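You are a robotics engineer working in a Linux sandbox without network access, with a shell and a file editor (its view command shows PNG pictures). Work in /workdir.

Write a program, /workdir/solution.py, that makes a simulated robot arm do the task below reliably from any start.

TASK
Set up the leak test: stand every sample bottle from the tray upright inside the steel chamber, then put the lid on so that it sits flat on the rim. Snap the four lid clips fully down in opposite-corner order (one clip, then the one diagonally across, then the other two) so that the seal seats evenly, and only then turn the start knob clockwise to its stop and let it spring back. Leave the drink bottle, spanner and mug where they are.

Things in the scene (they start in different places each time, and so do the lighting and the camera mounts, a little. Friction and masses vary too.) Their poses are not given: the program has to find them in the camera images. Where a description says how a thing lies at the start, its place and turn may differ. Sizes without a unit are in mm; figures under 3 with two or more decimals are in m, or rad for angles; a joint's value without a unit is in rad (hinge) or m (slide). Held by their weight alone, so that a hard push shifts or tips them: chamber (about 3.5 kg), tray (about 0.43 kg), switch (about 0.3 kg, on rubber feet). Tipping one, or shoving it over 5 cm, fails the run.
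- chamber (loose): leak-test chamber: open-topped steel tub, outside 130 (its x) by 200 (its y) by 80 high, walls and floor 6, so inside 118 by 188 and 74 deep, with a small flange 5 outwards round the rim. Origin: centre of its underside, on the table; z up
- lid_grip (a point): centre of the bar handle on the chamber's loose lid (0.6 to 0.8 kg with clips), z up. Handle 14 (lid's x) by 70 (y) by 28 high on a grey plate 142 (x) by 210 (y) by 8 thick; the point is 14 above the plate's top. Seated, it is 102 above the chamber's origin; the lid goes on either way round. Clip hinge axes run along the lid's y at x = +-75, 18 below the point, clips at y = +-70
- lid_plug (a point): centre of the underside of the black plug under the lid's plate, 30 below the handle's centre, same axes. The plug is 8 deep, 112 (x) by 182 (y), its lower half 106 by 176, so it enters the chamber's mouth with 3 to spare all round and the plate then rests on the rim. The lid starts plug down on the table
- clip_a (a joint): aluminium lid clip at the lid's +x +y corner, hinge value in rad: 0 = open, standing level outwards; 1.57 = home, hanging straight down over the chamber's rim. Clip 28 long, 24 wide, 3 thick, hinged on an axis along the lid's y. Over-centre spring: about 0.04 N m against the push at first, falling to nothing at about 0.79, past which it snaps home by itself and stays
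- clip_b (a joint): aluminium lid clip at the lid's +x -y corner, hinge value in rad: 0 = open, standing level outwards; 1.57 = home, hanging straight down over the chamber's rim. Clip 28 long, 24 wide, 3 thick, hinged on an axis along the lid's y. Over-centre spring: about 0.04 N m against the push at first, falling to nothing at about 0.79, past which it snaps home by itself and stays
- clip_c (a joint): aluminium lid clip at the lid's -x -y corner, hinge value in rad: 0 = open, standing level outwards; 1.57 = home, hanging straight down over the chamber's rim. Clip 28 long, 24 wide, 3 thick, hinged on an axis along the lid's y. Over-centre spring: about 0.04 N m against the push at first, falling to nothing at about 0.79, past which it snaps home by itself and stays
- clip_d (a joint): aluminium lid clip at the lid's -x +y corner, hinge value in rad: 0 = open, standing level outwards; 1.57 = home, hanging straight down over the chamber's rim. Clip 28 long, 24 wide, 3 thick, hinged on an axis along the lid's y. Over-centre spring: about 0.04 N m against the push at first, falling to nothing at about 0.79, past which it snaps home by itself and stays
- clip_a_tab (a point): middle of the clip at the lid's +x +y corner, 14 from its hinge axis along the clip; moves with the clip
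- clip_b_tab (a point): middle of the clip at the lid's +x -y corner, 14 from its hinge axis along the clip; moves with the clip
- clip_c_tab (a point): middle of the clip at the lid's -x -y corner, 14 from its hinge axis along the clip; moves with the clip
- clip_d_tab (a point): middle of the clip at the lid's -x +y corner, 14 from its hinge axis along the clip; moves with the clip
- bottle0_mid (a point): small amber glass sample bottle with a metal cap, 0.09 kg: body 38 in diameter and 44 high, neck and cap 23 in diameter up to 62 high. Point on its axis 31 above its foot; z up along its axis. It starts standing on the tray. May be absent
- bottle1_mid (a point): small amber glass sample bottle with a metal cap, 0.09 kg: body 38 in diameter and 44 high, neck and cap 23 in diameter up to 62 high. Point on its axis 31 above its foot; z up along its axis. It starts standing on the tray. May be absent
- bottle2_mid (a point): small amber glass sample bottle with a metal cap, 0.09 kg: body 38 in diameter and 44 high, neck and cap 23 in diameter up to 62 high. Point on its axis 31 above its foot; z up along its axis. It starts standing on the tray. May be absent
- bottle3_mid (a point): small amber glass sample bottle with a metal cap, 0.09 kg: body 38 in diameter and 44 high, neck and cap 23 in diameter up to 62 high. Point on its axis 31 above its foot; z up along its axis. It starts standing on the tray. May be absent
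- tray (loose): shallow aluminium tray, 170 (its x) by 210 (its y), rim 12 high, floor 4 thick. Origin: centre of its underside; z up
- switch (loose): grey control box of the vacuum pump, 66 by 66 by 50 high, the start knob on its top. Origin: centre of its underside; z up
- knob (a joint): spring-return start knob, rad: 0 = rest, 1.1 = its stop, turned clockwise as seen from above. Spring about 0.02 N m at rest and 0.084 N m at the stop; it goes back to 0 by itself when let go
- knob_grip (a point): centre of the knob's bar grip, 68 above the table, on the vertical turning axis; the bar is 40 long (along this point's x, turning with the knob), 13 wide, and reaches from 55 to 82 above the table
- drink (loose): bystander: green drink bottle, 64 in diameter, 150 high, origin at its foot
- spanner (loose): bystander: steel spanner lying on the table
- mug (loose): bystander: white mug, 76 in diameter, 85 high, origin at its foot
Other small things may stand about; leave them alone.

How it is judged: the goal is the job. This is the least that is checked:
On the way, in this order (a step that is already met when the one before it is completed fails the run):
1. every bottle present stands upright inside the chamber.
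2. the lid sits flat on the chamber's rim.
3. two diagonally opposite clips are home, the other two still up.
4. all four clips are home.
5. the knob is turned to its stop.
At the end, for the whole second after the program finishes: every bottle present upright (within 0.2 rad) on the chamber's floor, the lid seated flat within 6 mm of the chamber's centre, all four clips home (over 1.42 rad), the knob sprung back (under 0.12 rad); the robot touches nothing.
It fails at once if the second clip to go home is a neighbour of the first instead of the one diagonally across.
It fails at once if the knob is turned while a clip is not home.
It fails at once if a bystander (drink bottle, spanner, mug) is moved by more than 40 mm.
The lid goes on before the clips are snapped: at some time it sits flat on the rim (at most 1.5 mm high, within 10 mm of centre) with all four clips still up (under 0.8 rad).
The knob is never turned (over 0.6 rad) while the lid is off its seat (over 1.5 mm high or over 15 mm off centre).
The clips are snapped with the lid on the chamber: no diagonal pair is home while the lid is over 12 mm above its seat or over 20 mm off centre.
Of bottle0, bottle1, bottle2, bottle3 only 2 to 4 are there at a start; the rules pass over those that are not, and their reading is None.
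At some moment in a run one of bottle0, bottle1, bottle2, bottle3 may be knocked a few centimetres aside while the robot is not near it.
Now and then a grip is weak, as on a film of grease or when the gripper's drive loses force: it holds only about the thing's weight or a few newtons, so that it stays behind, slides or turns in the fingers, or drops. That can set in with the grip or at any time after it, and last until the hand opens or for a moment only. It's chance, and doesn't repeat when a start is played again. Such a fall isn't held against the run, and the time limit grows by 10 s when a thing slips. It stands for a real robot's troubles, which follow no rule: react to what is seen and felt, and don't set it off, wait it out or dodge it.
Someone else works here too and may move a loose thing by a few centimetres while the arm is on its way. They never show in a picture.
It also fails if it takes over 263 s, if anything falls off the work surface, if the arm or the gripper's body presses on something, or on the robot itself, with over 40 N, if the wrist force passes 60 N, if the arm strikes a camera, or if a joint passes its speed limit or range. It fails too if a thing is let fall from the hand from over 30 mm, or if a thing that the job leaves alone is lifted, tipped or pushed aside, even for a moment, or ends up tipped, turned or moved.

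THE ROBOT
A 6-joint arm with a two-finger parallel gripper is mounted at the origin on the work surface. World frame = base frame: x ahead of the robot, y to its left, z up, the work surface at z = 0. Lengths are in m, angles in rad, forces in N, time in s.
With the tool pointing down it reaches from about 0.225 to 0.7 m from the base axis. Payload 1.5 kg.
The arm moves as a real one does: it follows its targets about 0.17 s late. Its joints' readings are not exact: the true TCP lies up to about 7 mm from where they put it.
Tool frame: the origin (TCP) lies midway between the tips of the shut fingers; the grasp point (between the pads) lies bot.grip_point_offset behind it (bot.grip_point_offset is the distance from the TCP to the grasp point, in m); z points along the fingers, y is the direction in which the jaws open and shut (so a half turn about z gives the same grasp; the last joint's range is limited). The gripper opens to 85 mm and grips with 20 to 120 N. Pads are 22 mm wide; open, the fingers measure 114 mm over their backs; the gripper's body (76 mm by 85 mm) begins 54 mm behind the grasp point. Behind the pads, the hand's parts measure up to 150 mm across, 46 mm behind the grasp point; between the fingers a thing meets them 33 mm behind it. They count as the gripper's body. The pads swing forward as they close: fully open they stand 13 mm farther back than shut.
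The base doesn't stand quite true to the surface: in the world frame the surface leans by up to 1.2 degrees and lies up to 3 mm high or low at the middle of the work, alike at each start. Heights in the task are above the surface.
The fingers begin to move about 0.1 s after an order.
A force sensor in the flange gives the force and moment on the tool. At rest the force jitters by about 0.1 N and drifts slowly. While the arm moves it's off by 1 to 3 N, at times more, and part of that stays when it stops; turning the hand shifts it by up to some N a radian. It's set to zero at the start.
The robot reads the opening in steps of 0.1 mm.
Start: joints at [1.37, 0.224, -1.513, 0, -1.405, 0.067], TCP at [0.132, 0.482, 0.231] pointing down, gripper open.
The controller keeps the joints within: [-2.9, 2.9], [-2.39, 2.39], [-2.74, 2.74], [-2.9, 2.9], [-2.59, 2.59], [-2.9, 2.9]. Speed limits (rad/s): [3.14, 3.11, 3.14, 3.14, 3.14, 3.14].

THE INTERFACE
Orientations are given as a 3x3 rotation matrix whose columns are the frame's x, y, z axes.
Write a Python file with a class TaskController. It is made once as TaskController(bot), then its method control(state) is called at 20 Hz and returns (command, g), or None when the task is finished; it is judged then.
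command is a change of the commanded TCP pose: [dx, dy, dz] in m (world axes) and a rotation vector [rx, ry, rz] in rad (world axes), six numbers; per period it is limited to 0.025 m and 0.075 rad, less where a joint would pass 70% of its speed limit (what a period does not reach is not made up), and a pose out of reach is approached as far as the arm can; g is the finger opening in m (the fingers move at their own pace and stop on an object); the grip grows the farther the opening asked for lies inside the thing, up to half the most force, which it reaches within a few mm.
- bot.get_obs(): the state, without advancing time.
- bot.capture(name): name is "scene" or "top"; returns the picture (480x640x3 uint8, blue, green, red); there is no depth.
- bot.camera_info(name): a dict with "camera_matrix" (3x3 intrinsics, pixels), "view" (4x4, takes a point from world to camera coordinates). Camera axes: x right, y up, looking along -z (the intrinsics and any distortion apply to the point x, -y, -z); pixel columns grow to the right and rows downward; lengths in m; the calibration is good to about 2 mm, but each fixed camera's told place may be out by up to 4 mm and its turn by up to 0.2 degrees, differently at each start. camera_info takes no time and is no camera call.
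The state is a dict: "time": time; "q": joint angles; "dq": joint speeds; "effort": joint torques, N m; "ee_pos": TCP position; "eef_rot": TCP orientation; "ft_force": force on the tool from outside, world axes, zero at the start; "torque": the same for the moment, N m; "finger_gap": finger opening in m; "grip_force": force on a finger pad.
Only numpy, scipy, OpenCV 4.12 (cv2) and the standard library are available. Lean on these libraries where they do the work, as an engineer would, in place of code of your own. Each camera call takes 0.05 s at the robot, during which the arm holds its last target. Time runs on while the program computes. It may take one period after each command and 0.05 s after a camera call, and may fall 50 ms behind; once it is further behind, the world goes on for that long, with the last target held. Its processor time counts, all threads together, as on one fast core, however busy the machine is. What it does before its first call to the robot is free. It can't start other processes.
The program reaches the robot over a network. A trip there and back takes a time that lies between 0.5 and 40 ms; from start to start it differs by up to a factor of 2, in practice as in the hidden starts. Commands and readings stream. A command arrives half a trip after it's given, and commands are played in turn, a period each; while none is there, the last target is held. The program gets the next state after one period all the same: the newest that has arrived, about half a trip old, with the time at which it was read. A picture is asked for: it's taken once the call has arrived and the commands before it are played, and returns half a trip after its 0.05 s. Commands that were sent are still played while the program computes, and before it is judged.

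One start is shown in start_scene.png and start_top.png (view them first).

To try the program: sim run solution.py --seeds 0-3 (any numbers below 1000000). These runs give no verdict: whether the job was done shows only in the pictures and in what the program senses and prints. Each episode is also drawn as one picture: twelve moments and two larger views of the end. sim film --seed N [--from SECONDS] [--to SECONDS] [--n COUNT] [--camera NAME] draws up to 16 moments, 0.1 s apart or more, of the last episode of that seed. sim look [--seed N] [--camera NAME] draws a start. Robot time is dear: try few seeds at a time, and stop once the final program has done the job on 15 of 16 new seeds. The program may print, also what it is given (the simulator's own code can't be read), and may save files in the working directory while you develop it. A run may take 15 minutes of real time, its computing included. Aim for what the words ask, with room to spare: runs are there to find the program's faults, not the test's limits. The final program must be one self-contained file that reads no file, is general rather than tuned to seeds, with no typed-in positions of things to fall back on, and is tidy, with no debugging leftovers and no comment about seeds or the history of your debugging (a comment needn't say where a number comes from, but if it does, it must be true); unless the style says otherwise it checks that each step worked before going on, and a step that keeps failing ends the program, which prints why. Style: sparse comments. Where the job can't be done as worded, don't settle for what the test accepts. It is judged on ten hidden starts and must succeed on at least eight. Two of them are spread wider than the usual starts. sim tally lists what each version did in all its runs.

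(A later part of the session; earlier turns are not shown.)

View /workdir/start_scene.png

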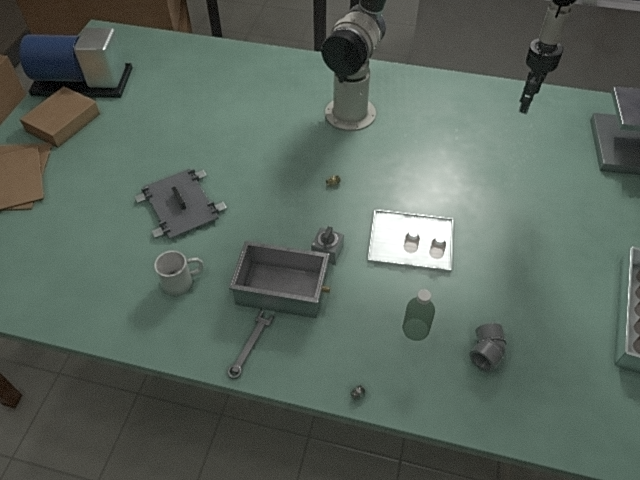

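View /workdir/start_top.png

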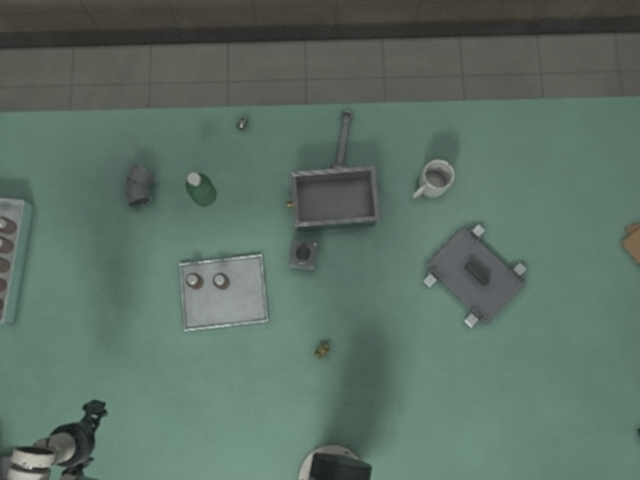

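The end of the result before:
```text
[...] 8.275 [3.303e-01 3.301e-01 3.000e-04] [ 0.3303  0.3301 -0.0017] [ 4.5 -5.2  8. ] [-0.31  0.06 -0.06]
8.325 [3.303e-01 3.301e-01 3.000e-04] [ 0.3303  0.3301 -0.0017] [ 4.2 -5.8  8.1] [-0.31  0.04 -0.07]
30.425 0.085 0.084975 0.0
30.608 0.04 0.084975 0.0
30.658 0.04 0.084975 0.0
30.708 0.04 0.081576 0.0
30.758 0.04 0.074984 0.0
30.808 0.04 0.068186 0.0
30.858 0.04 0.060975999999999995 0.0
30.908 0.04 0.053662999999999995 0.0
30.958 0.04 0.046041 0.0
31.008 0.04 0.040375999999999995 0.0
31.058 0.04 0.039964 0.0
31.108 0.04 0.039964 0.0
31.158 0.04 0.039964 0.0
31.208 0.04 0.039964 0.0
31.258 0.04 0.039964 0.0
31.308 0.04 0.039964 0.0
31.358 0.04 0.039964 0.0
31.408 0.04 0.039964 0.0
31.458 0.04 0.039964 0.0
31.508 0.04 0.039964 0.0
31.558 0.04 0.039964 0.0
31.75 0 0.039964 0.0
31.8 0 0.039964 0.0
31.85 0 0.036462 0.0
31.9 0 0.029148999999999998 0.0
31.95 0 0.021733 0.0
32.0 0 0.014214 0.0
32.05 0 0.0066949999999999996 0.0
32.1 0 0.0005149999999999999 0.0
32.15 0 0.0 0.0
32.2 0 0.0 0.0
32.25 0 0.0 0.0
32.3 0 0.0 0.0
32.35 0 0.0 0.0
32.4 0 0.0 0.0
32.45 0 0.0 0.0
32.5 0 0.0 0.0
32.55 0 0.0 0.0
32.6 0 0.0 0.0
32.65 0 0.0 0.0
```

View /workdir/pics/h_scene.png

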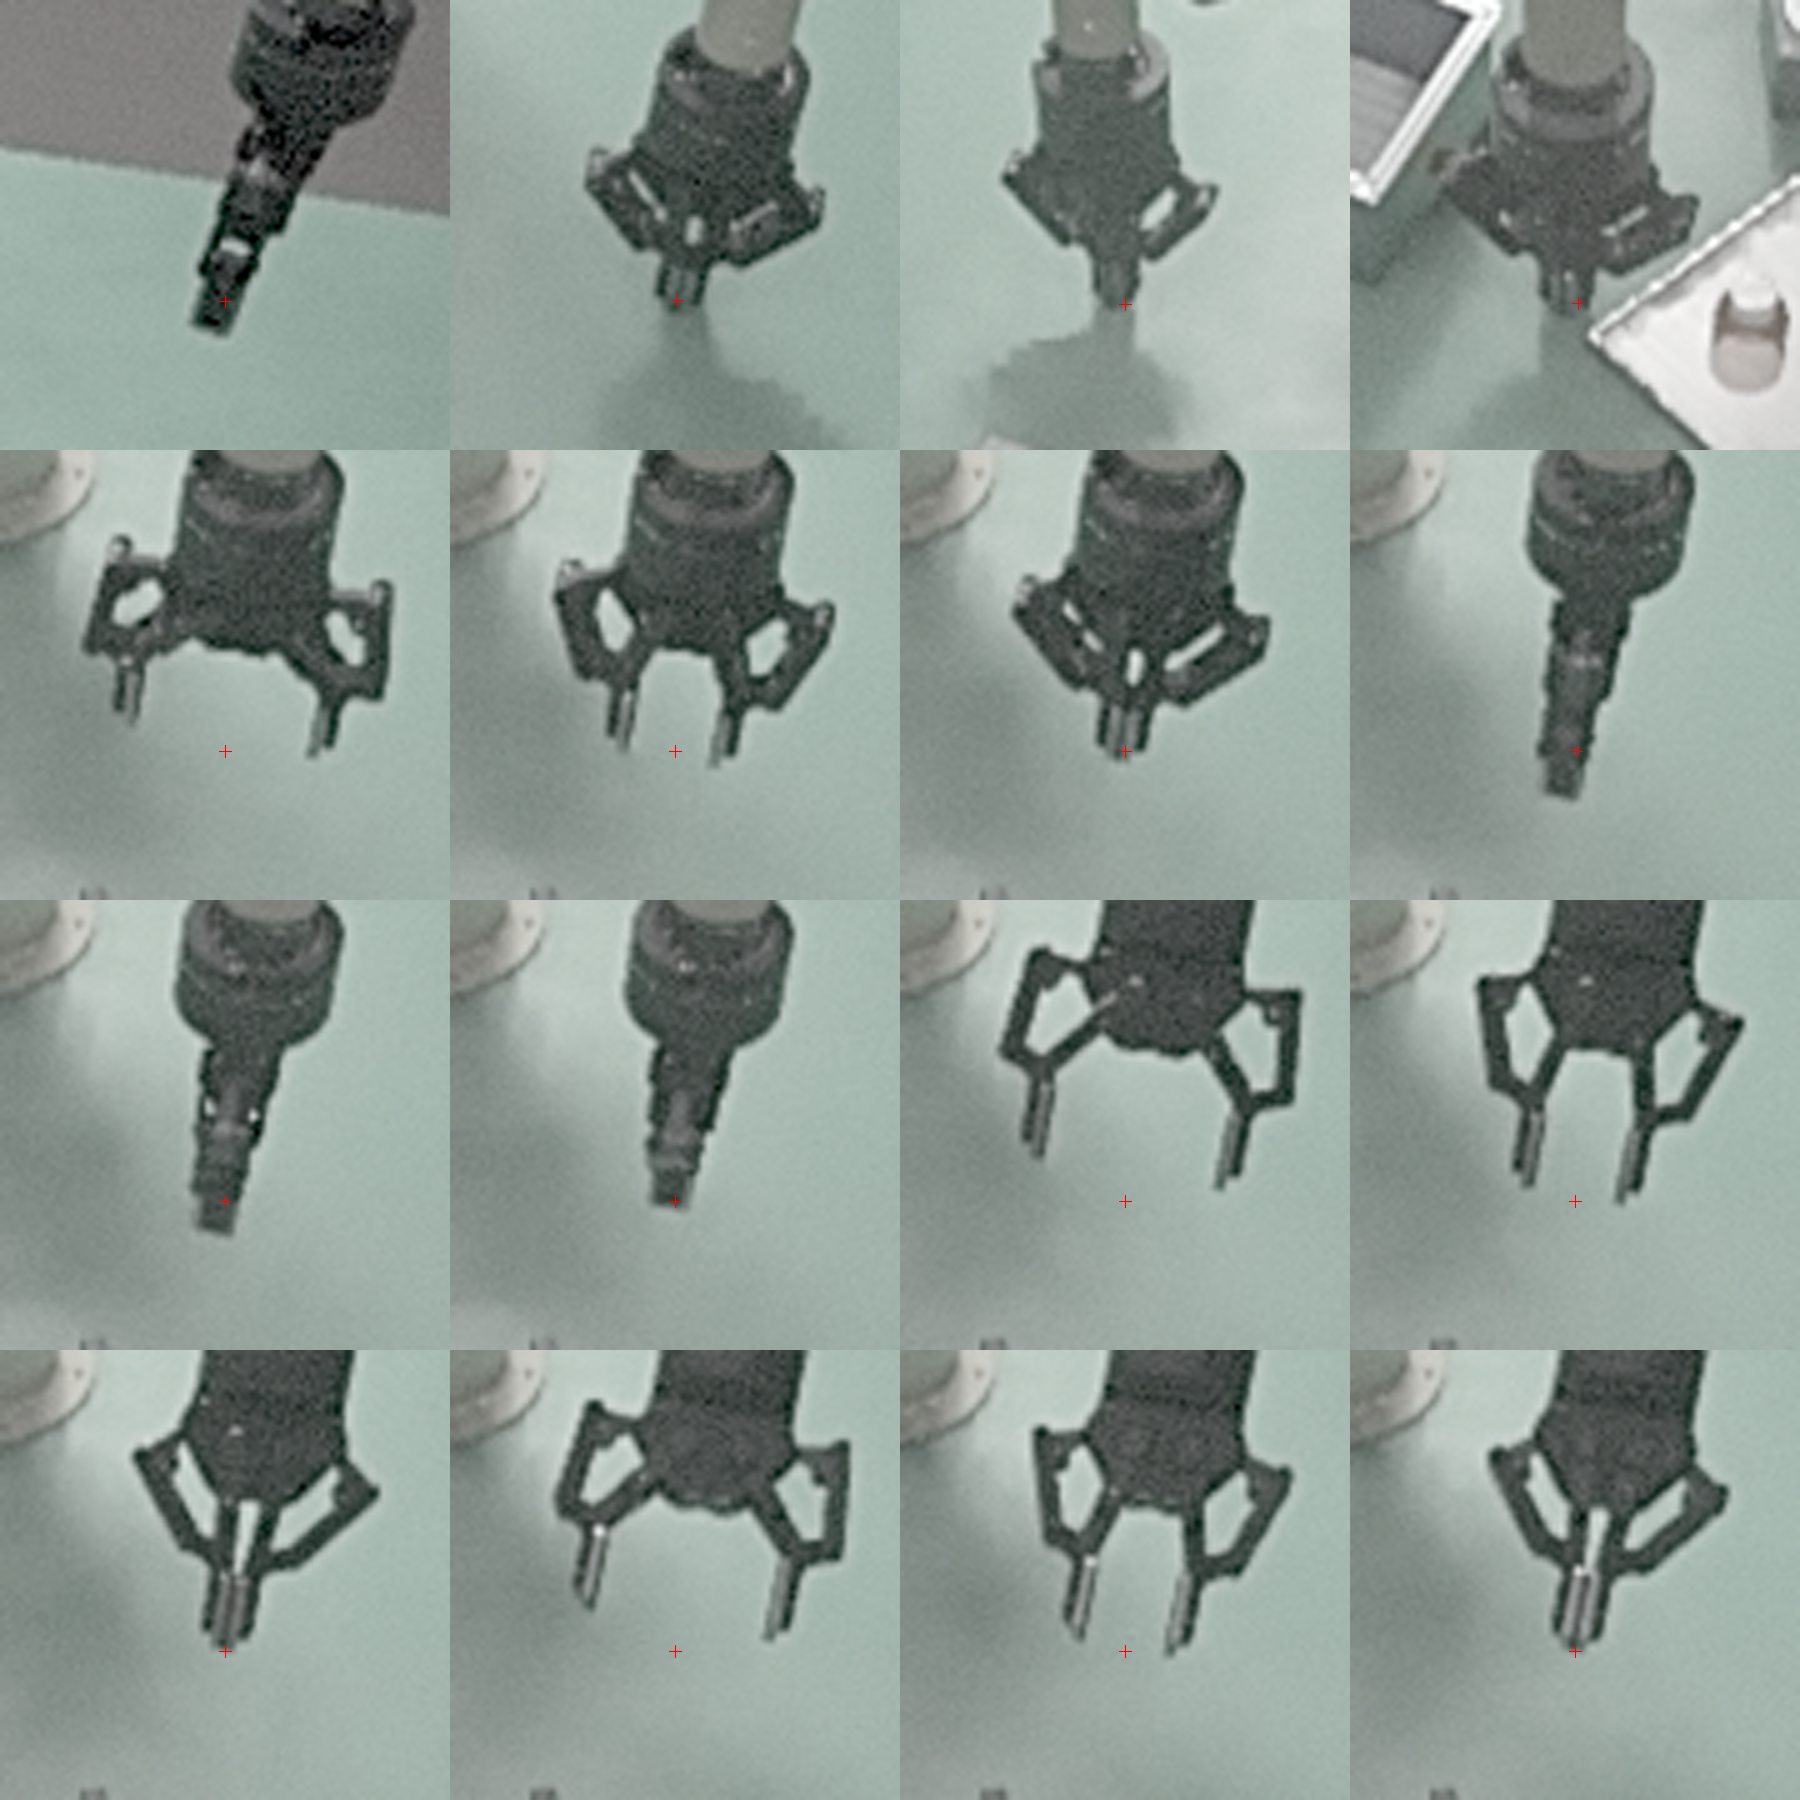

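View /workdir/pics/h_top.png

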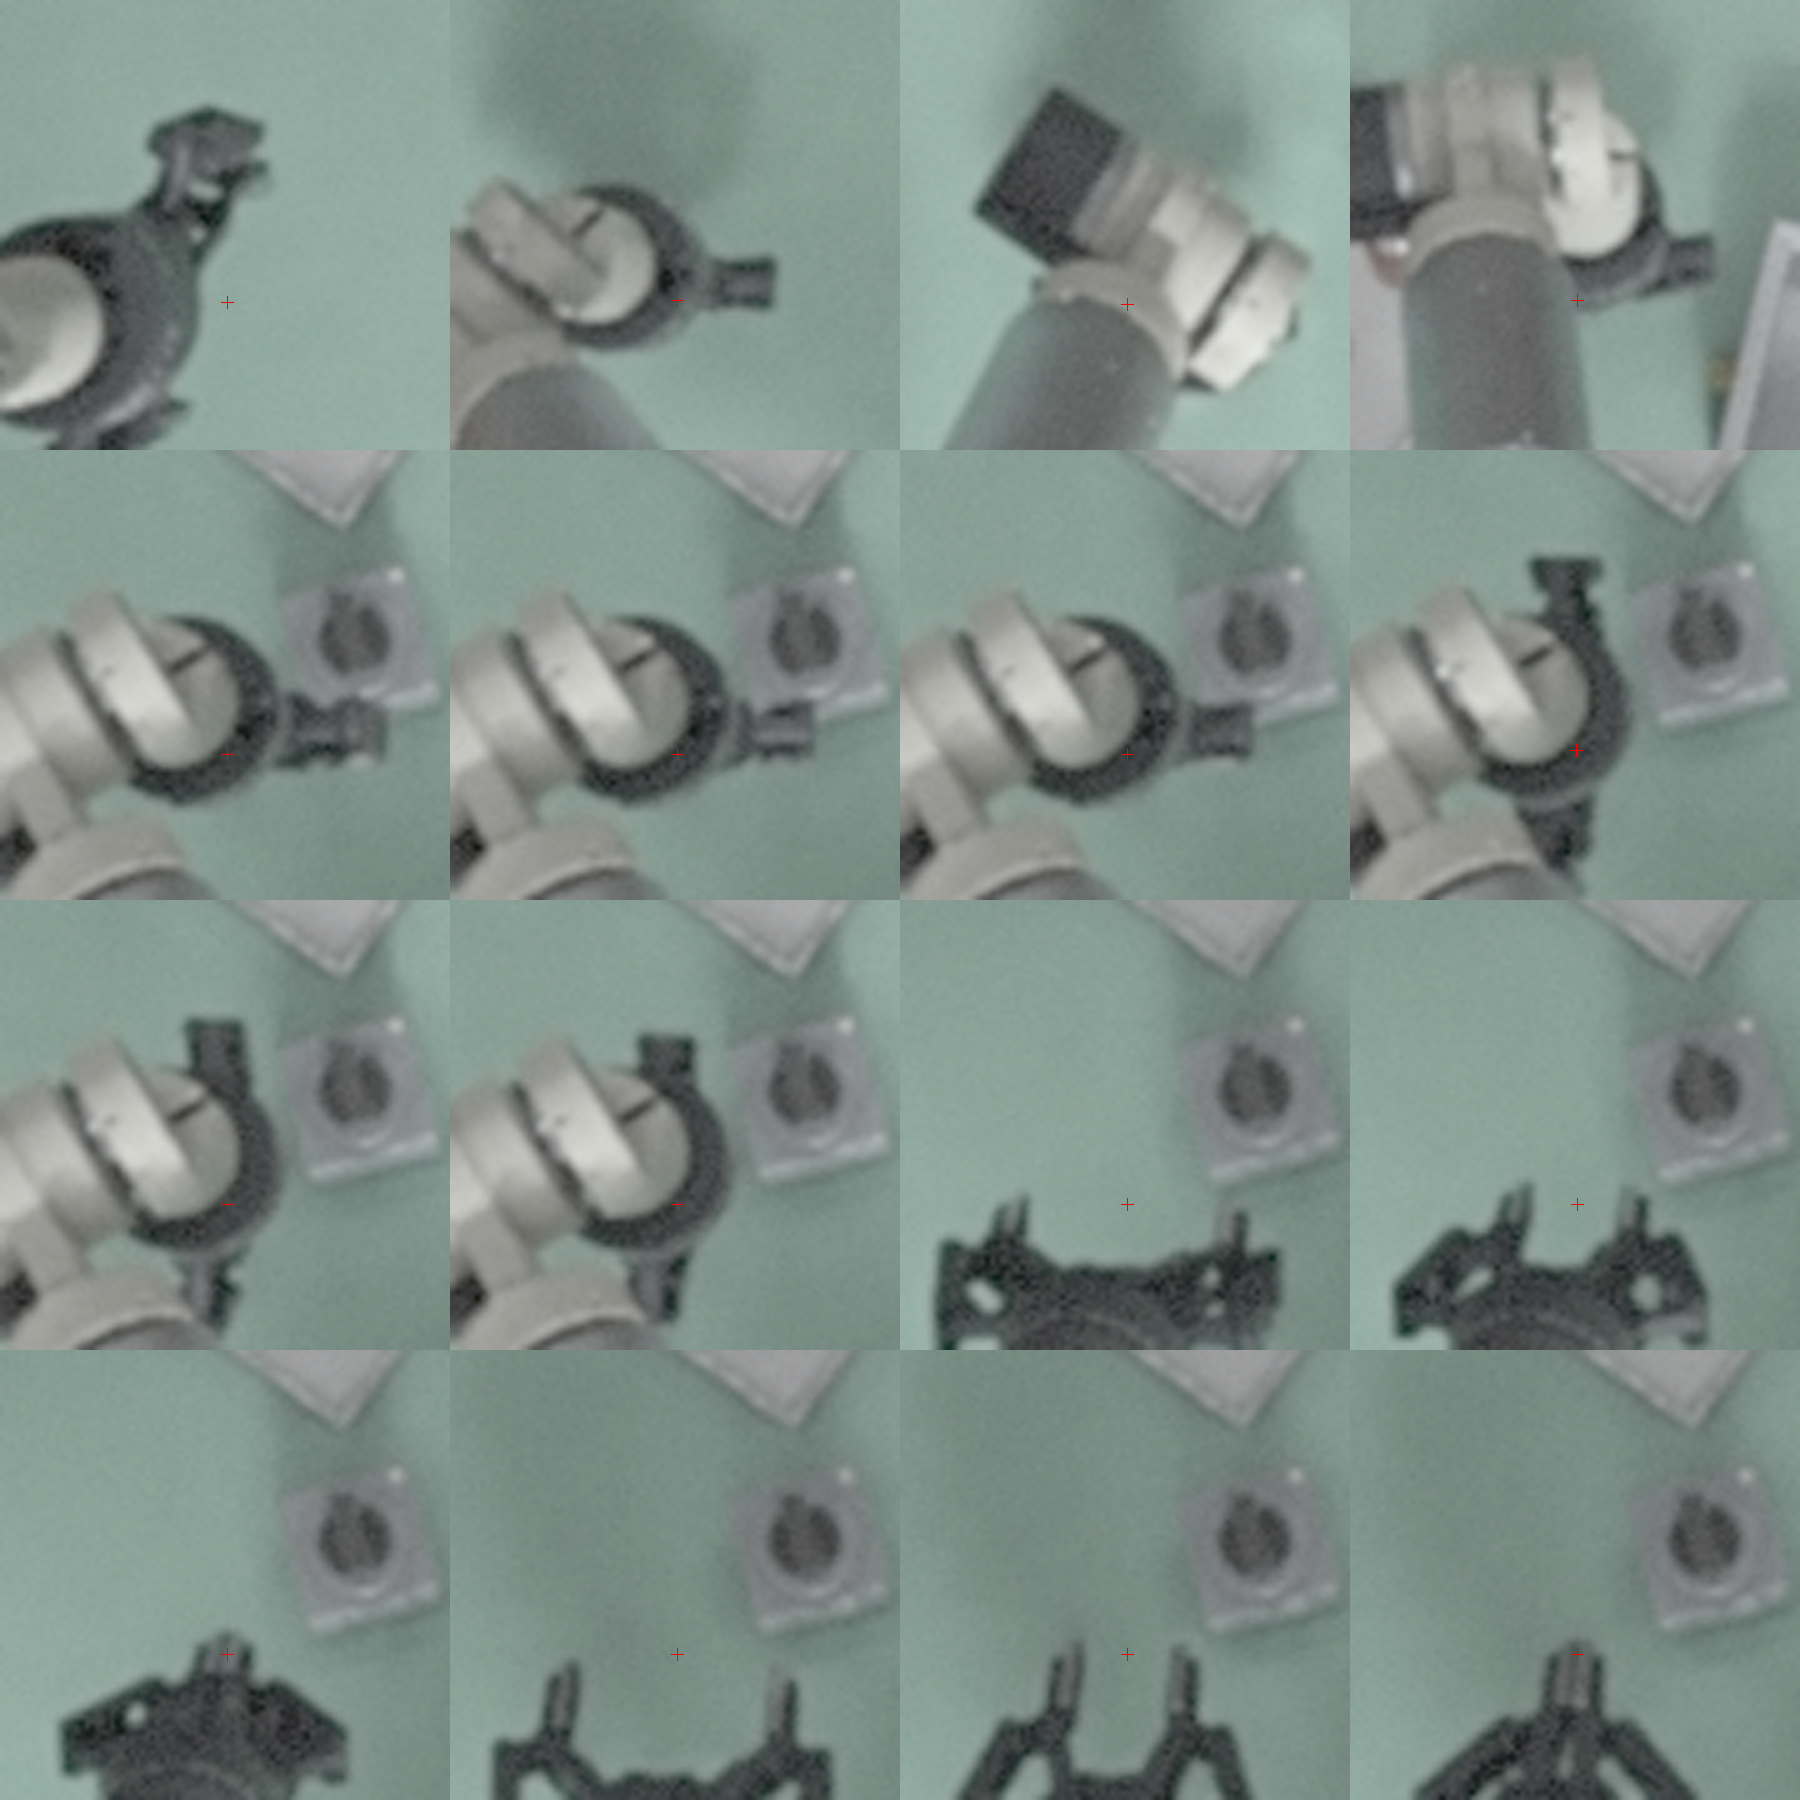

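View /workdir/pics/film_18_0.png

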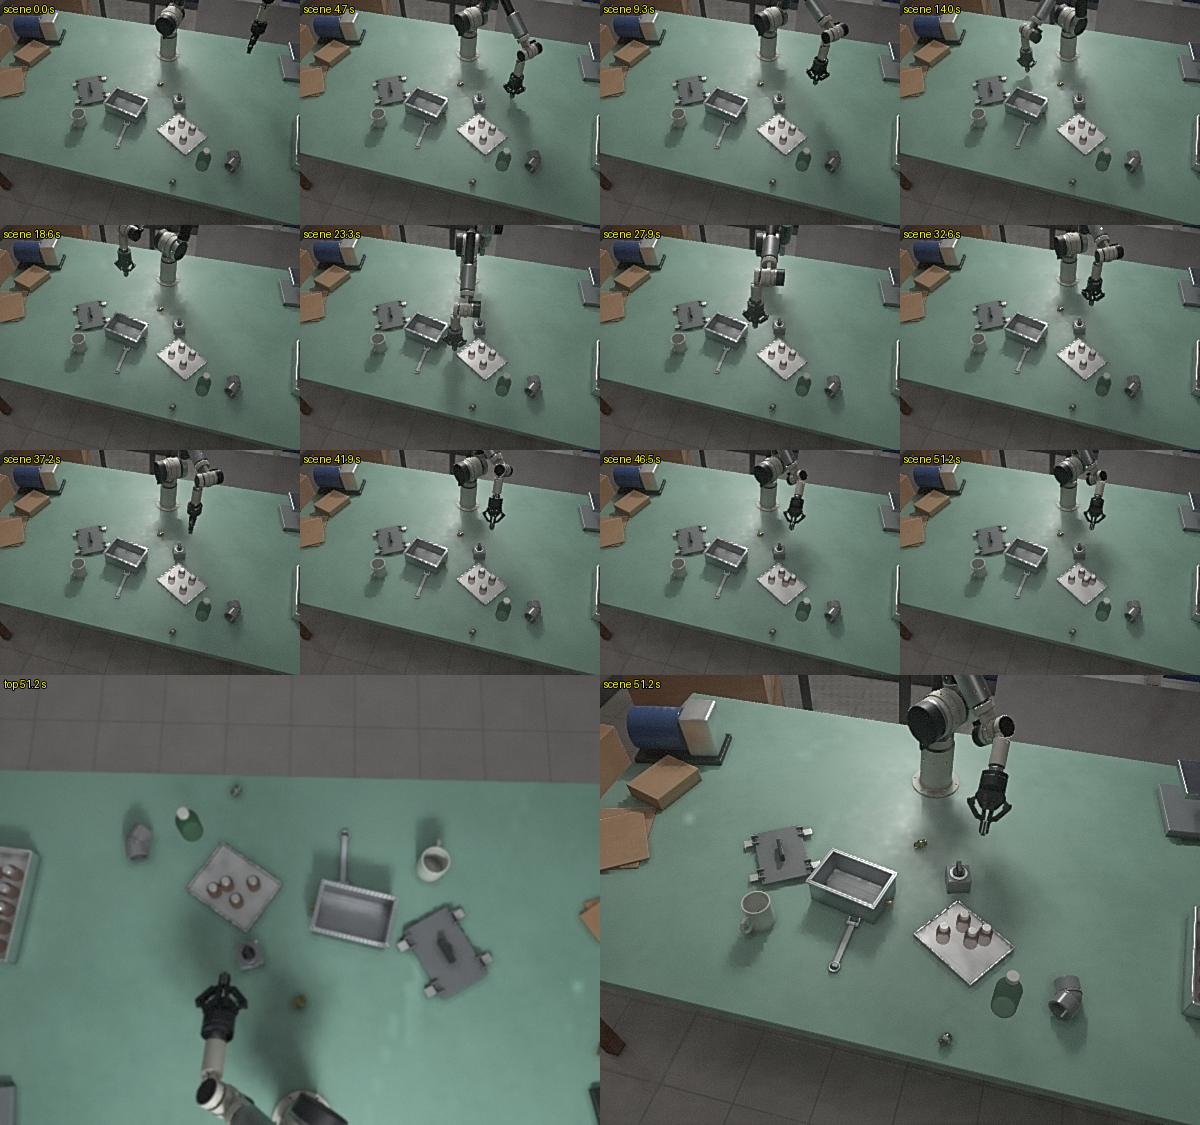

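```bash
cd /workdir; cat > v2.py <<'E'
import pickle,numpy as np
import matplotlib; matplotlib.use('Agg'); import matplotlib.pyplot as P
d=pickle.load(open('ex/e0.pkl','rb'));L=d['log']
t=np.array([l['time'] for l in L]);c=np.array([l['cp'] for l in L]);e=np.array([l['ee_pos'] for l in L]);f=np.array([l['ft_force'] for l in L])
F,a=P.subplots(4,1,figsize=(16,12))
cd=np.array([np.interp(t-.22,t,c[:,i]) for i in range(3)]).T
a[0].plot(t,(e-cd)*1e3);a[0].grid();a[1].plot(t,f);a[1].grid();a[2].plot(t,c);a[3].plot(t,[l['torque'] for l in L]);F.savefig('pics/p.png')
E
python3 v2.py; python3 - <<'E'
import pickle,numpy as np
np.set_printoptions(suppress=True,linewidth=200)
d=pickle.load(open('/workdir/ex/e0.pkl','rb'));L=d['log']
for l in L:
    if 7.5<l['time']<9.3 or 4.5<l['time']<5.6: print(round(l['time'],3),l['cp'].round(4),l['ee_pos'].round(4),l['ft_force'].round(1),l['effort'].round(1))
E
```

```text
4.525 [0.33  0.33  0.012] [0.33   0.3306 0.0134] [ 4.5 -5.   0.3] [-6.8 -7.4  3.3 -2.   1.7  0.3]
4.575 [0.33  0.33  0.012] [0.3301 0.3307 0.0133] [ 4.5 -5.2  0. ] [-6.8 -6.8  3.2 -2.2  1.5  0.3]
4.625 [0.33  0.33  0.012] [0.3302 0.3307 0.0132] [ 4.1 -5.5  0.2] [-6.9 -6.7  3.3 -1.9  1.8  0.5]
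4.675 [0.33   0.33   0.0118] [0.3303 0.3306 0.0131] [ 4.2 -5.1 -0.2] [-7.1 -6.8  3.2 -1.7  1.7  0.4]
4.725 [0.33   0.33   0.0115] [0.3302 0.3305 0.013 ] [ 4.5 -5.1  0.1] [-7.1 -6.5  3.3 -1.7  1.7  0.3]
4.775 [0.33   0.33   0.0113] [0.3302 0.3305 0.0129] [ 4.1 -5.6  0.2] [-7.3 -6.6  3.1 -1.7  1.7  0.4]
4.825 [0.33  0.33  0.011] [0.3302 0.3305 0.0126] [ 4.  -5.1 -0.2] [-6.5 -6.6  3.1 -1.7  1.7  0.3]
4.875 [0.33   0.33   0.0108] [0.3303 0.3303 0.0124] [ 4.3 -5.5 -0.1] [-5.7 -6.7  3.1 -1.7  1.8  0.3]
4.925 [0.33   0.33   0.0105] [0.3304 0.3302 0.0121] [ 4.3 -5.1 -0.2] [-5.8 -6.8  3.3 -1.7  1.8  0.3]
4.975 [0.33   0.33   0.0103] [0.3304 0.3301 0.0118] [ 4.2 -5.3 -0.6] [-5.7 -6.9  3.2 -1.6  1.7  0.4]
5.025 [0.33 0.33 0.01] [0.3303 0.3301 0.0115] [ 4.  -5.  -0.3] [-5.7 -6.9  3.1 -1.6  1.7  0.4]
5.075 [0.33   0.33   0.0098] [0.3303 0.3301 0.0113] [ 4.4 -5.5 -0.2] [-5.5 -7.   3.2 -1.6  1.7  0.2]
5.125 [0.33   0.33   0.0095] [0.3303 0.3301 0.011 ] [ 3.6 -5.3 -0.2] [-5.5 -6.9  3.1 -1.6  1.7  0.3]
5.175 [0.33   0.33   0.0093] [0.3303 0.3301 0.0107] [ 3.8 -5.7  0.2] [-5.4 -6.8  3.1 -1.6  1.6  0.2]
5.225 [0.33  0.33  0.009] [0.3303 0.3301 0.0105] [ 4.2 -5.4  0.2] [-5.1 -6.9  3.1 -1.3  1.6  0.3]
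5.275 [0.33   0.33   0.0088] [0.3303 0.3301 0.0102] [ 4.  -5.6  0.2] [-5.1 -7.   3.3 -1.4  1.7  0.3]
5.325 [0.33   0.33   0.0085] [0.3303 0.3301 0.01  ] [ 4.4 -5.2 -0.3] [-4.9 -6.9  3.1 -1.4  1.7  0.3]
5.375 [0.33   0.33   0.0083] [0.3303 0.3301 0.0097] [ 4.2 -4.8  0.2] [-4.9 -7.   3.2 -1.3  1.8  0.3]
5.425 [0.33  0.33  0.008] [0.3303 0.3301 0.0095] [ 4.2 -5.4  0.1] [-4.7 -6.9  3.2 -1.2  1.7  0.3]
5.475 [0.33   0.33   0.0078] [0.3303 0.3301 0.0092] [ 4.2 -5.3  0.2] [-4.5 -6.9  3.2 -1.2  1.6  0.3]
5.525 [0.33   0.33   0.0075] [0.3303 0.3301 0.009 ] [ 4.4 -5.7  0.1] [-4.3 -6.9  3.1 -1.2  1.7  0.3]
5.575 [0.33   0.33   0.0073] [0.3303 0.3301 0.0087] [ 4.5 -5.2 -0.3] [-4.2 -6.9  3.1 -1.2  1.8  0.3]
7.525 [ 0.33    0.33   -0.0025] [ 0.3303  0.3301 -0.001 ] [ 5.  -5.  -0.1] [ 1.4 -7.1  2.8  0.1  1.7  0.2]
7.575 [ 0.33    0.33   -0.0027] [ 0.3303  0.3301 -0.0013] [ 5.1 -4.7 -0.2] [ 1.5 -7.2  2.9  0.   1.7  0.1]
7.625 [ 0.33   0.33  -0.003] [ 0.3303  0.3301 -0.0015] [ 5.  -4.7 -0.7] [ 1.6 -7.2  3.   0.2  1.7  0. ]
7.675 [ 0.33    0.33   -0.0032] [ 0.3303  0.3301 -0.0017] [ 4.3 -5.2  5.7] [ 1.9 -6.   2.8  0.1  2.   0.2]
7.725 [0.3303 0.3301 0.0003] [ 0.3303  0.3301 -0.0017] [ 3.9 -5.5  8.1] [ 1.9 -4.1  2.6  0.2  2.3  0.1]
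7.775 [0.3303 0.3301 0.0003] [ 0.3303  0.3301 -0.0017] [ 4.2 -5.3  8.2] [  1.6 -10.1   3.5   0.1   1.7   0. ]
7.825 [0.3303 0.3301 0.0003] [ 0.3303  0.3301 -0.0017] [ 4.1 -5.4  8.1] [  1.4 -15.7   4.4   0.2   1.   -0. ]
7.875 [0.3303 0.3301 0.0003] [ 0.3303  0.3301 -0.0017] [ 4.2 -5.1  7.8] [  1.4 -18.3   5.    0.1   0.2   0. ]
7.925 [0.3303 0.3301 0.0003] [ 0.3303  0.3301 -0.0017] [ 4.2 -5.3  8.3] [  1.3 -19.8   5.2   0.1   0.    0. ]
7.975 [0.3303 0.3301 0.0003] [ 0.3303  0.3301 -0.0017] [ 4.  -5.4  8. ] [  1.2 -20.5   5.4   0.2  -0.3  -0.1]
8.025 [0.3303 0.3301 0.0003] [ 0.3303  0.3301 -0.0017] [ 4.3 -5.6  8.2] [  1.3 -21.    5.5   0.2  -0.5   0.1]
8.075 [0.3303 0.3301 0.0003] [ 0.3303  0.3301 -0.0017] [ 4.5 -5.1  8.2] [  1.2 -21.2   5.5   0.2  -0.6  -0. ]
8.125 [0.3303 0.3301 0.0003] [ 0.3303  0.3301 -0.0017] [ 4.2 -5.3  8.2] [  1.3 -21.3   5.6   0.1  -0.6  -0. ]
8.175 [0.3303 0.3301 0.0003] [ 0.3303  0.3301 -0.0017] [ 4.4 -5.2  8.2] [  1.3 -21.3   5.6   0.2  -0.7  -0.1]
8.225 [0.3303 0.3301 0.0003] [ 0.3303  0.3301 -0.0017] [ 4.4 -5.6  8.3] [  1.2 -21.5   5.5   0.3  -0.7  -0. ]
8.275 [0.3303 0.3301 0.0003] [ 0.3303  0.3301 -0.0017] [ 4.5 -5.2  8. ] [  1.3 -21.4   5.6   0.1  -0.8  -0.1]
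8.325 [0.3303 0.3301 0.0003] [ 0.3303  0.3301 -0.0017] [ 4.2 -5.8  8.1] [  1.2 -21.4   5.7   0.1  -0.7   0.1]
8.508 [0.3303 0.3301 0.0014] [ 0.3303  0.3301 -0.0017] [ 4.2 -5.2  8. ] [  1.2 -21.5   5.6   0.3  -0.6   0. ]
8.558 [0.3303 0.3301 0.0046] [ 0.3303  0.3301 -0.0017] [ 4.5 -5.2  8.4] [  1.3 -24.1   5.8   0.2  -0.9  -0.1]
8.608 [0.3303 0.3301 0.0096] [ 0.3303  0.3301 -0.0017] [ 4.4 -5.2  7.9] [  1.3 -32.6   6.5   0.1  -1.7  -0. ]
8.658 [0.3303 0.3301 0.0163] [ 0.33    0.3297 -0.0014] [ 4.7 -5.3 -1.5] [  1.3 -41.7   8.3   0.2  -2.4  -0. ]
8.708 [0.3303 0.3301 0.0245] [0.3291 0.3286 0.0004] [ 4.8 -5.6 -0.6] [  1.3 -47.1  11.8   0.2  -2.   -0.1]
8.758 [0.3303 0.3301 0.034 ] [0.3281 0.3275 0.0042] [ 6.  -4.6 -1.4] [  1.4 -46.8  17.1   0.3  -2.   -0.2]
8.808 [0.3302 0.3301 0.0445] [0.3274 0.3267 0.0099] [ 4.5 -5.2 -1.9] [  1.4 -45.   20.9   0.3  -2.1  -0.1]
8.858 [0.3302 0.3301 0.056 ] [0.3276 0.3269 0.0177] [ 4.  -5.4 -2. ] [  1.5 -40.9  19.5   0.3  -2.   -0.2]
8.908 [0.3302 0.33   0.0681] [0.3281 0.3275 0.0268] [ 4.5 -6.  -0.5] [  1.5 -39.6  18.8   0.3  -2.2  -0.1]
8.958 [0.3302 0.33   0.0807] [0.3284 0.3278 0.0367] [ 4.2 -6.4 -1. ] [  1.6 -39.2  19.    0.3  -2.2  -0.2]
9.008 [0.3302 0.33   0.0937] [0.3286 0.328  0.0474] [ 4.2 -5.4 -0.2] [  1.6 -38.3  19.4   0.3  -2.2  -0.2]
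9.058 [0.3301 0.33   0.1067] [0.3287 0.3281 0.0587] [ 3.1 -5.6 -0.5] [  1.7 -37.2  20.    0.3  -2.2  -0.2]
9.108 [0.3301 0.33   0.1196] [0.3288 0.3283 0.0707] [ 3.7 -5.7 -1. ] [  1.6 -35.8  20.1   0.3  -2.2  -0.2]
9.158 [0.3301 0.33   0.1322] [0.329  0.3284 0.0832] [ 5.1 -4.9 -0.4] [  1.8 -34.2  20.3   0.3  -2.1  -0.2]
9.208 [0.3301 0.33   0.1443] [0.3291 0.3286 0.0959] [ 3.4 -6.2 -1.7] [  1.8 -32.7  20.3   0.2  -2.1  -0.2]
9.258 [0.3301 0.33   0.1558] [0.3293 0.3288 0.1087] [ 4.6 -5.2  0.1] [  1.8 -31.4  20.3   0.2  -2.1  -0.2]
Traceback (most recent call last):
  File "/workdir/v2.py", line 2, in <module>
    import matplotlib; matplotlib.use('Agg'); import matplotlib.pyplot as P
    ^^^^^^^^^^^^^^^^^
ModuleNotFoundError: No module named 'matplotlib'
```

```bash
cd /workdir; cat > v3.py <<'E'
import pickle,numpy as np,cv2
from scipy.optimize import least_squares
from scipy.spatial.transform import Rotation as Ro
np.set_printoptions(suppress=True,linewidth=200,precision=4)
d=pickle.load(open('/workdir/ex/e0.pkl','rb'));L=d['log'][::5]
q=np.array([l['q'] for l in L]);e=np.array([l['ee_pos'] for l in L]);Z=np.array([l['eef_rot'][:,2] for l in L])
def fk(p):
    h,a,b,c,off,t,a2,r0=p
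    f=q[:,1]-q[:,2]
    r=r0+a*np.sin(q[:,1])+a2*np.cos(q[:,1])+b*np.sin(f)+c*np.cos(f);z=h+a*np.cos(q[:,1])-a2*np.sin(q[:,1])+b*np.cos(f)-c*np.sin(f)
    return np.c_[r*np.cos(q[:,0])-off*np.sin(q[:,0]),r*np.sin(q[:,0])+off*np.cos(q[:,0]),z]+t*Z
r=least_squares(lambda p:(fk(p)-e).ravel(),[.2,.4,.4,0,0,.3,0,0]);print(r.x,abs(r.fun).max())
rows=[]
for k in(0,5,7):
  D=pickle.load(open('data/d%02d.pkl'%k,'rb'))
  for cam,sl in(('top',np.s_[130:350,120:540]),('scene',np.s_[140:360,100:520])):
    im=D['img'][cam][0][sl].astype('f4');b,g,r=cv2.split(cv2.GaussianBlur(im,(0,0),.7));l=(b+g+r)/3
    rows.append(np.hstack([128+4*(g-(r+b)/2),128+300*(g-r)/(l+10),128+500*(r-b)/(l+10)]))
cv2.imwrite('pics/c.png',cv2.resize(np.clip(np.vstack(rows),0,255).astype('u1'),None,fx=1.5,fy=1.5))
E
python3 v3.py
```

View /workdir/pics/c.png

```text
[ 0.2439  0.3408  0.3903 -0.0106 -0.0309  0.2927  0.021   0.0125] 0.030850014010503024
```

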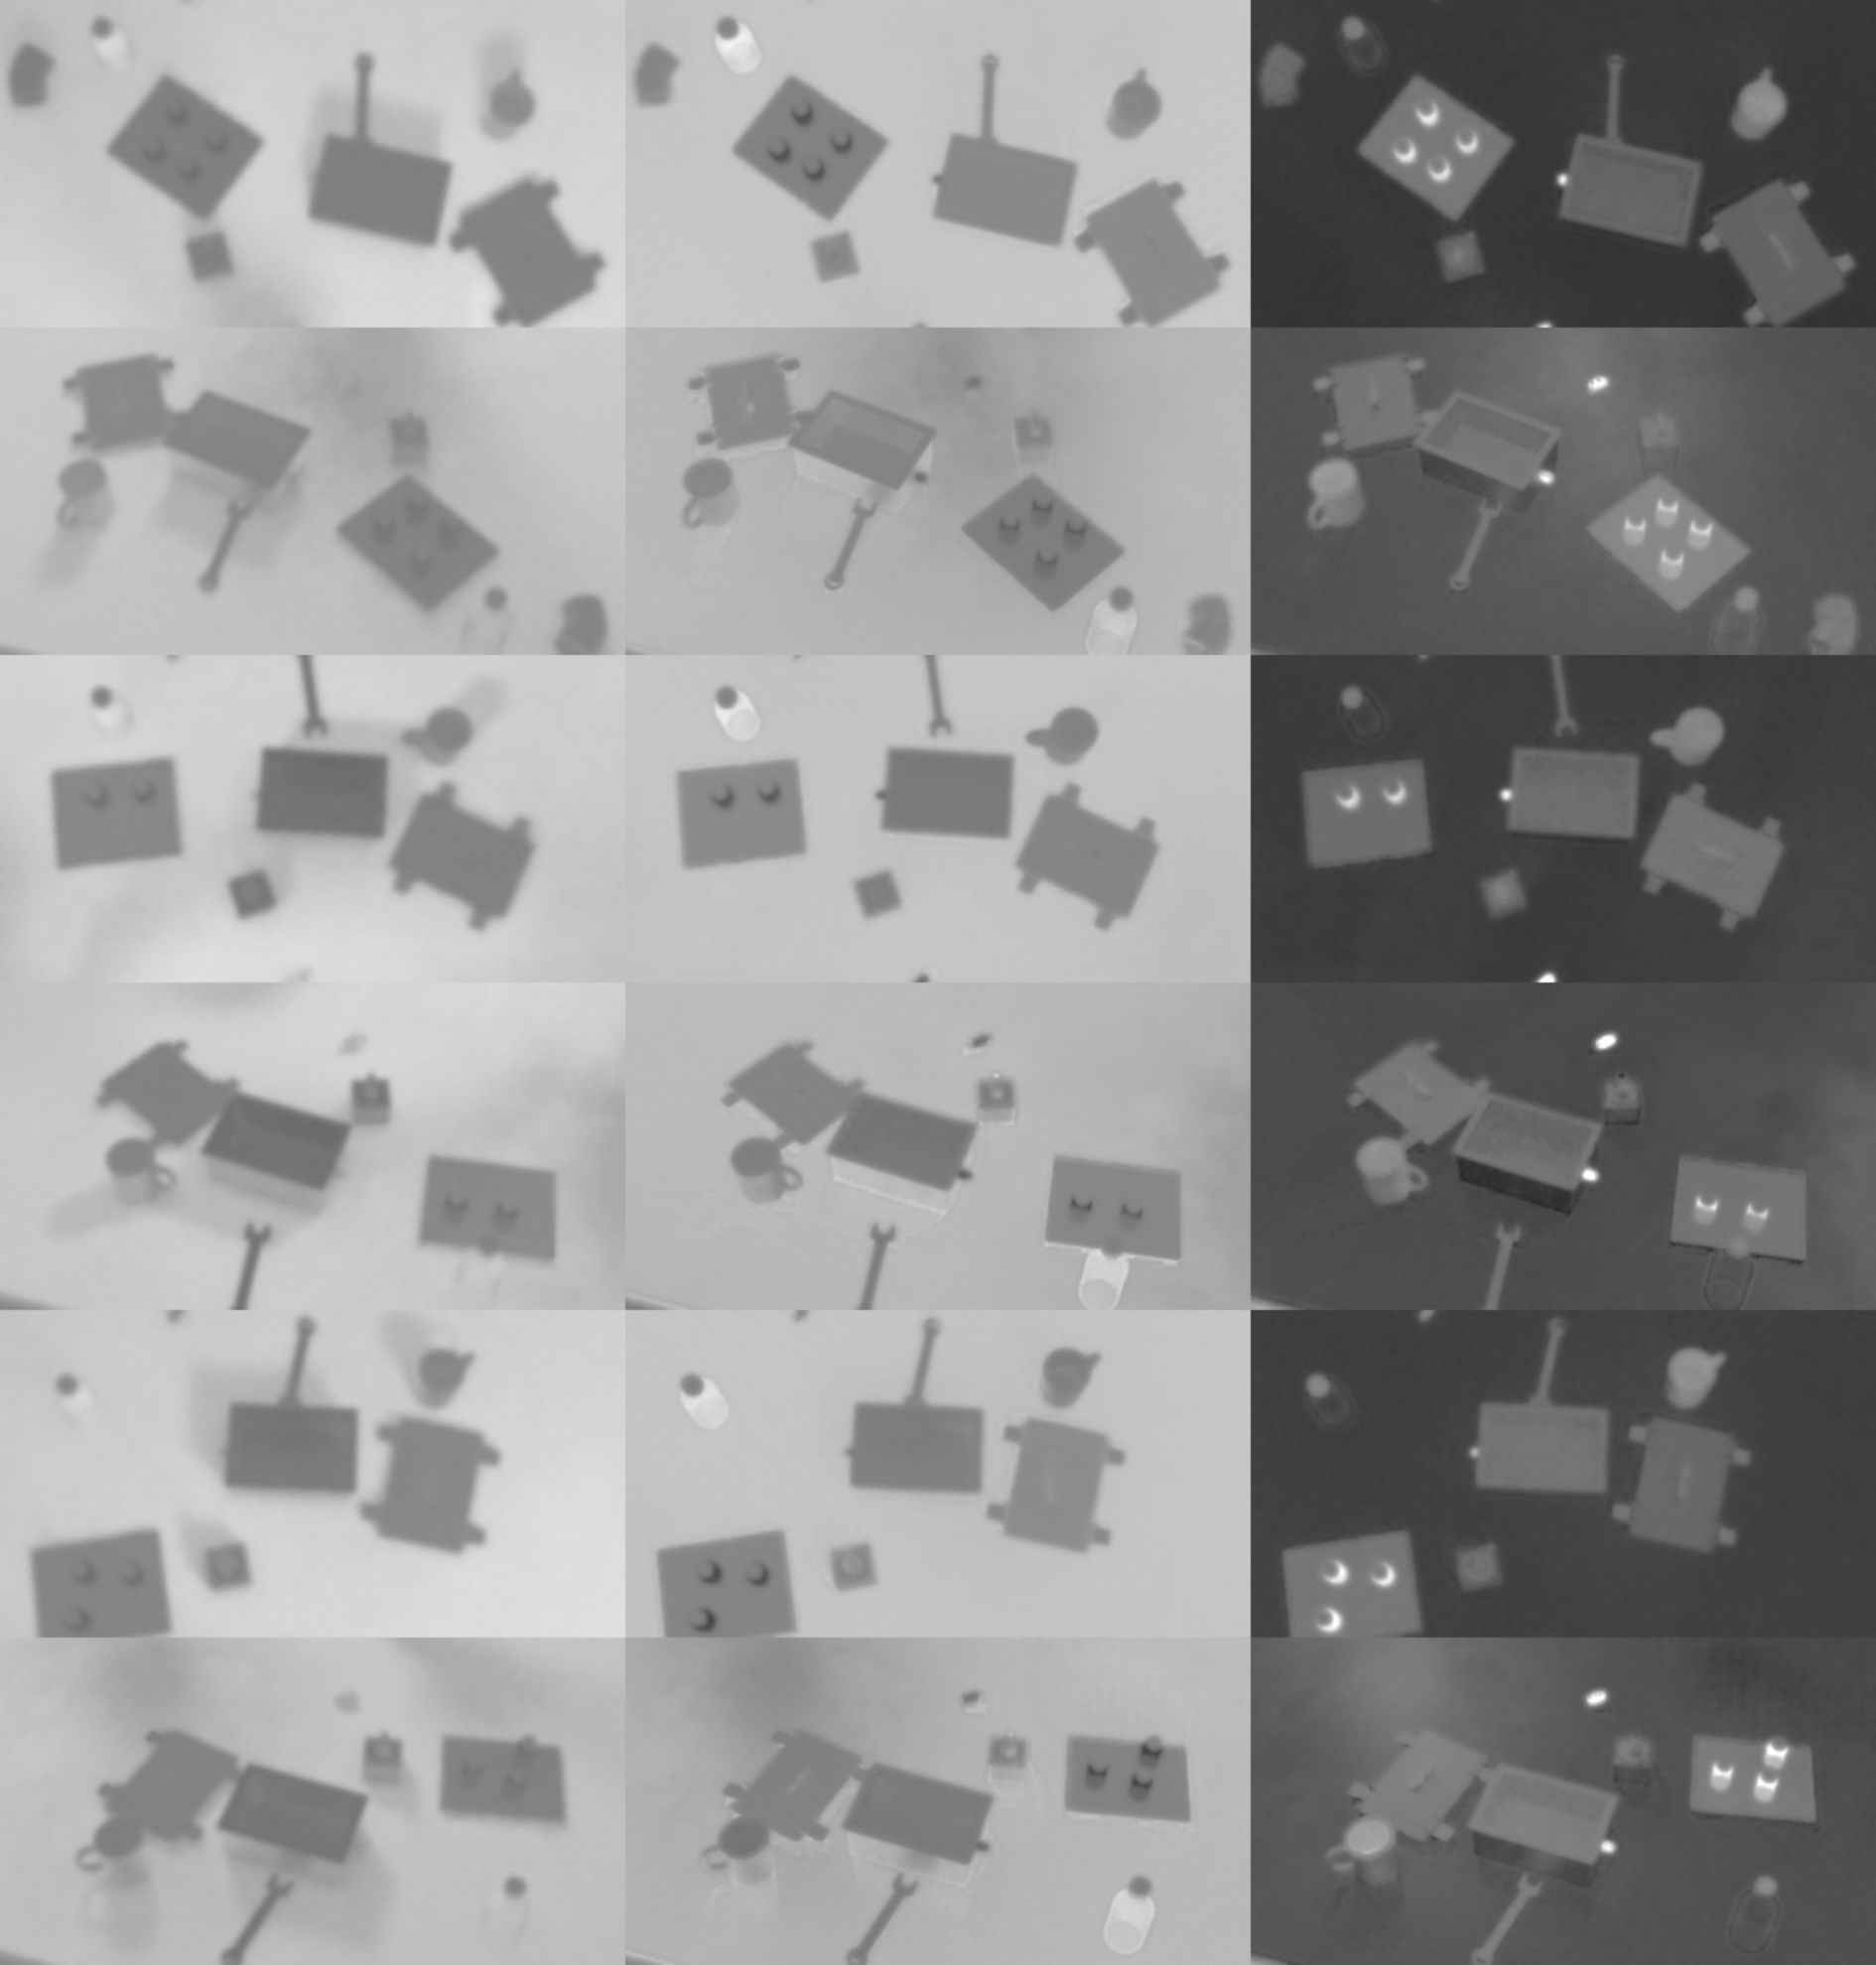

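```bash
cd /workdir; cat > v4.py <<'E'
import pickle,numpy as np,cv2
from scipy.optimize import least_squares
from scipy.spatial.transform import Rotation as Ro
np.set_printoptions(suppress=True,linewidth=200,precision=4)
d=pickle.load(open('/workdir/ex/e0.pkl','rb'));L=d['log'][::5]
q=np.array([l['q'] for l in L]);e=np.array([l['ee_pos'] for l in L]);R=np.array([l['eef_rot'] for l in L])
rz=lambda a:Ro.from_euler('z',a).as_matrix();ry=lambda a:Ro.from_euler('y',a).as_matrix()
for s4 in(1,-1):
  R1=rz(q[:,0]);R2=R1@ry(q[:,1]);R3=R2@ry(-q[:,2]);R4=R3@rz(s4*q[:,3]);R5=R4@ry(-q[:,4]);R6=R5@rz(q[:,5])
  M=R6.transpose(0,2,1)@R;print(s4,M.mean(0),M.std(0).max())
  def fk(p): return [0,0,p[0]]+R2@[p[1],p[2],p[3]]+R3@[p[4],0,p[5]]+R4@[0,p[6],0]+R5@[0,0,p[7]]
  r=least_squares(lambda p:(fk(p)-e).ravel(),np.zeros(8));print(r.x,abs(r.fun).max())
E
python3 v4.py
```

```text
1 [[-1. -0. -0.]
 [ 0. -1. -0.]
 [-0. -0.  1.]] 2.6412310440169517e-16
[ 0.2616  0.      0.0126  0.3573  0.      0.4255 -0.0459  0.3083] 3.52543771953151e-10
-1 [[-0.8211 -0.1033 -0.0342]
 [ 0.0492 -0.8687  0.0751]
 [-0.0972 -0.1016  0.8938]] 0.4423502950497566
[-0.0218 -0.0013 -0.2563  0.3318 -0.0036  0.4354  0.2169  0.0016] 0.08727286531768419
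```

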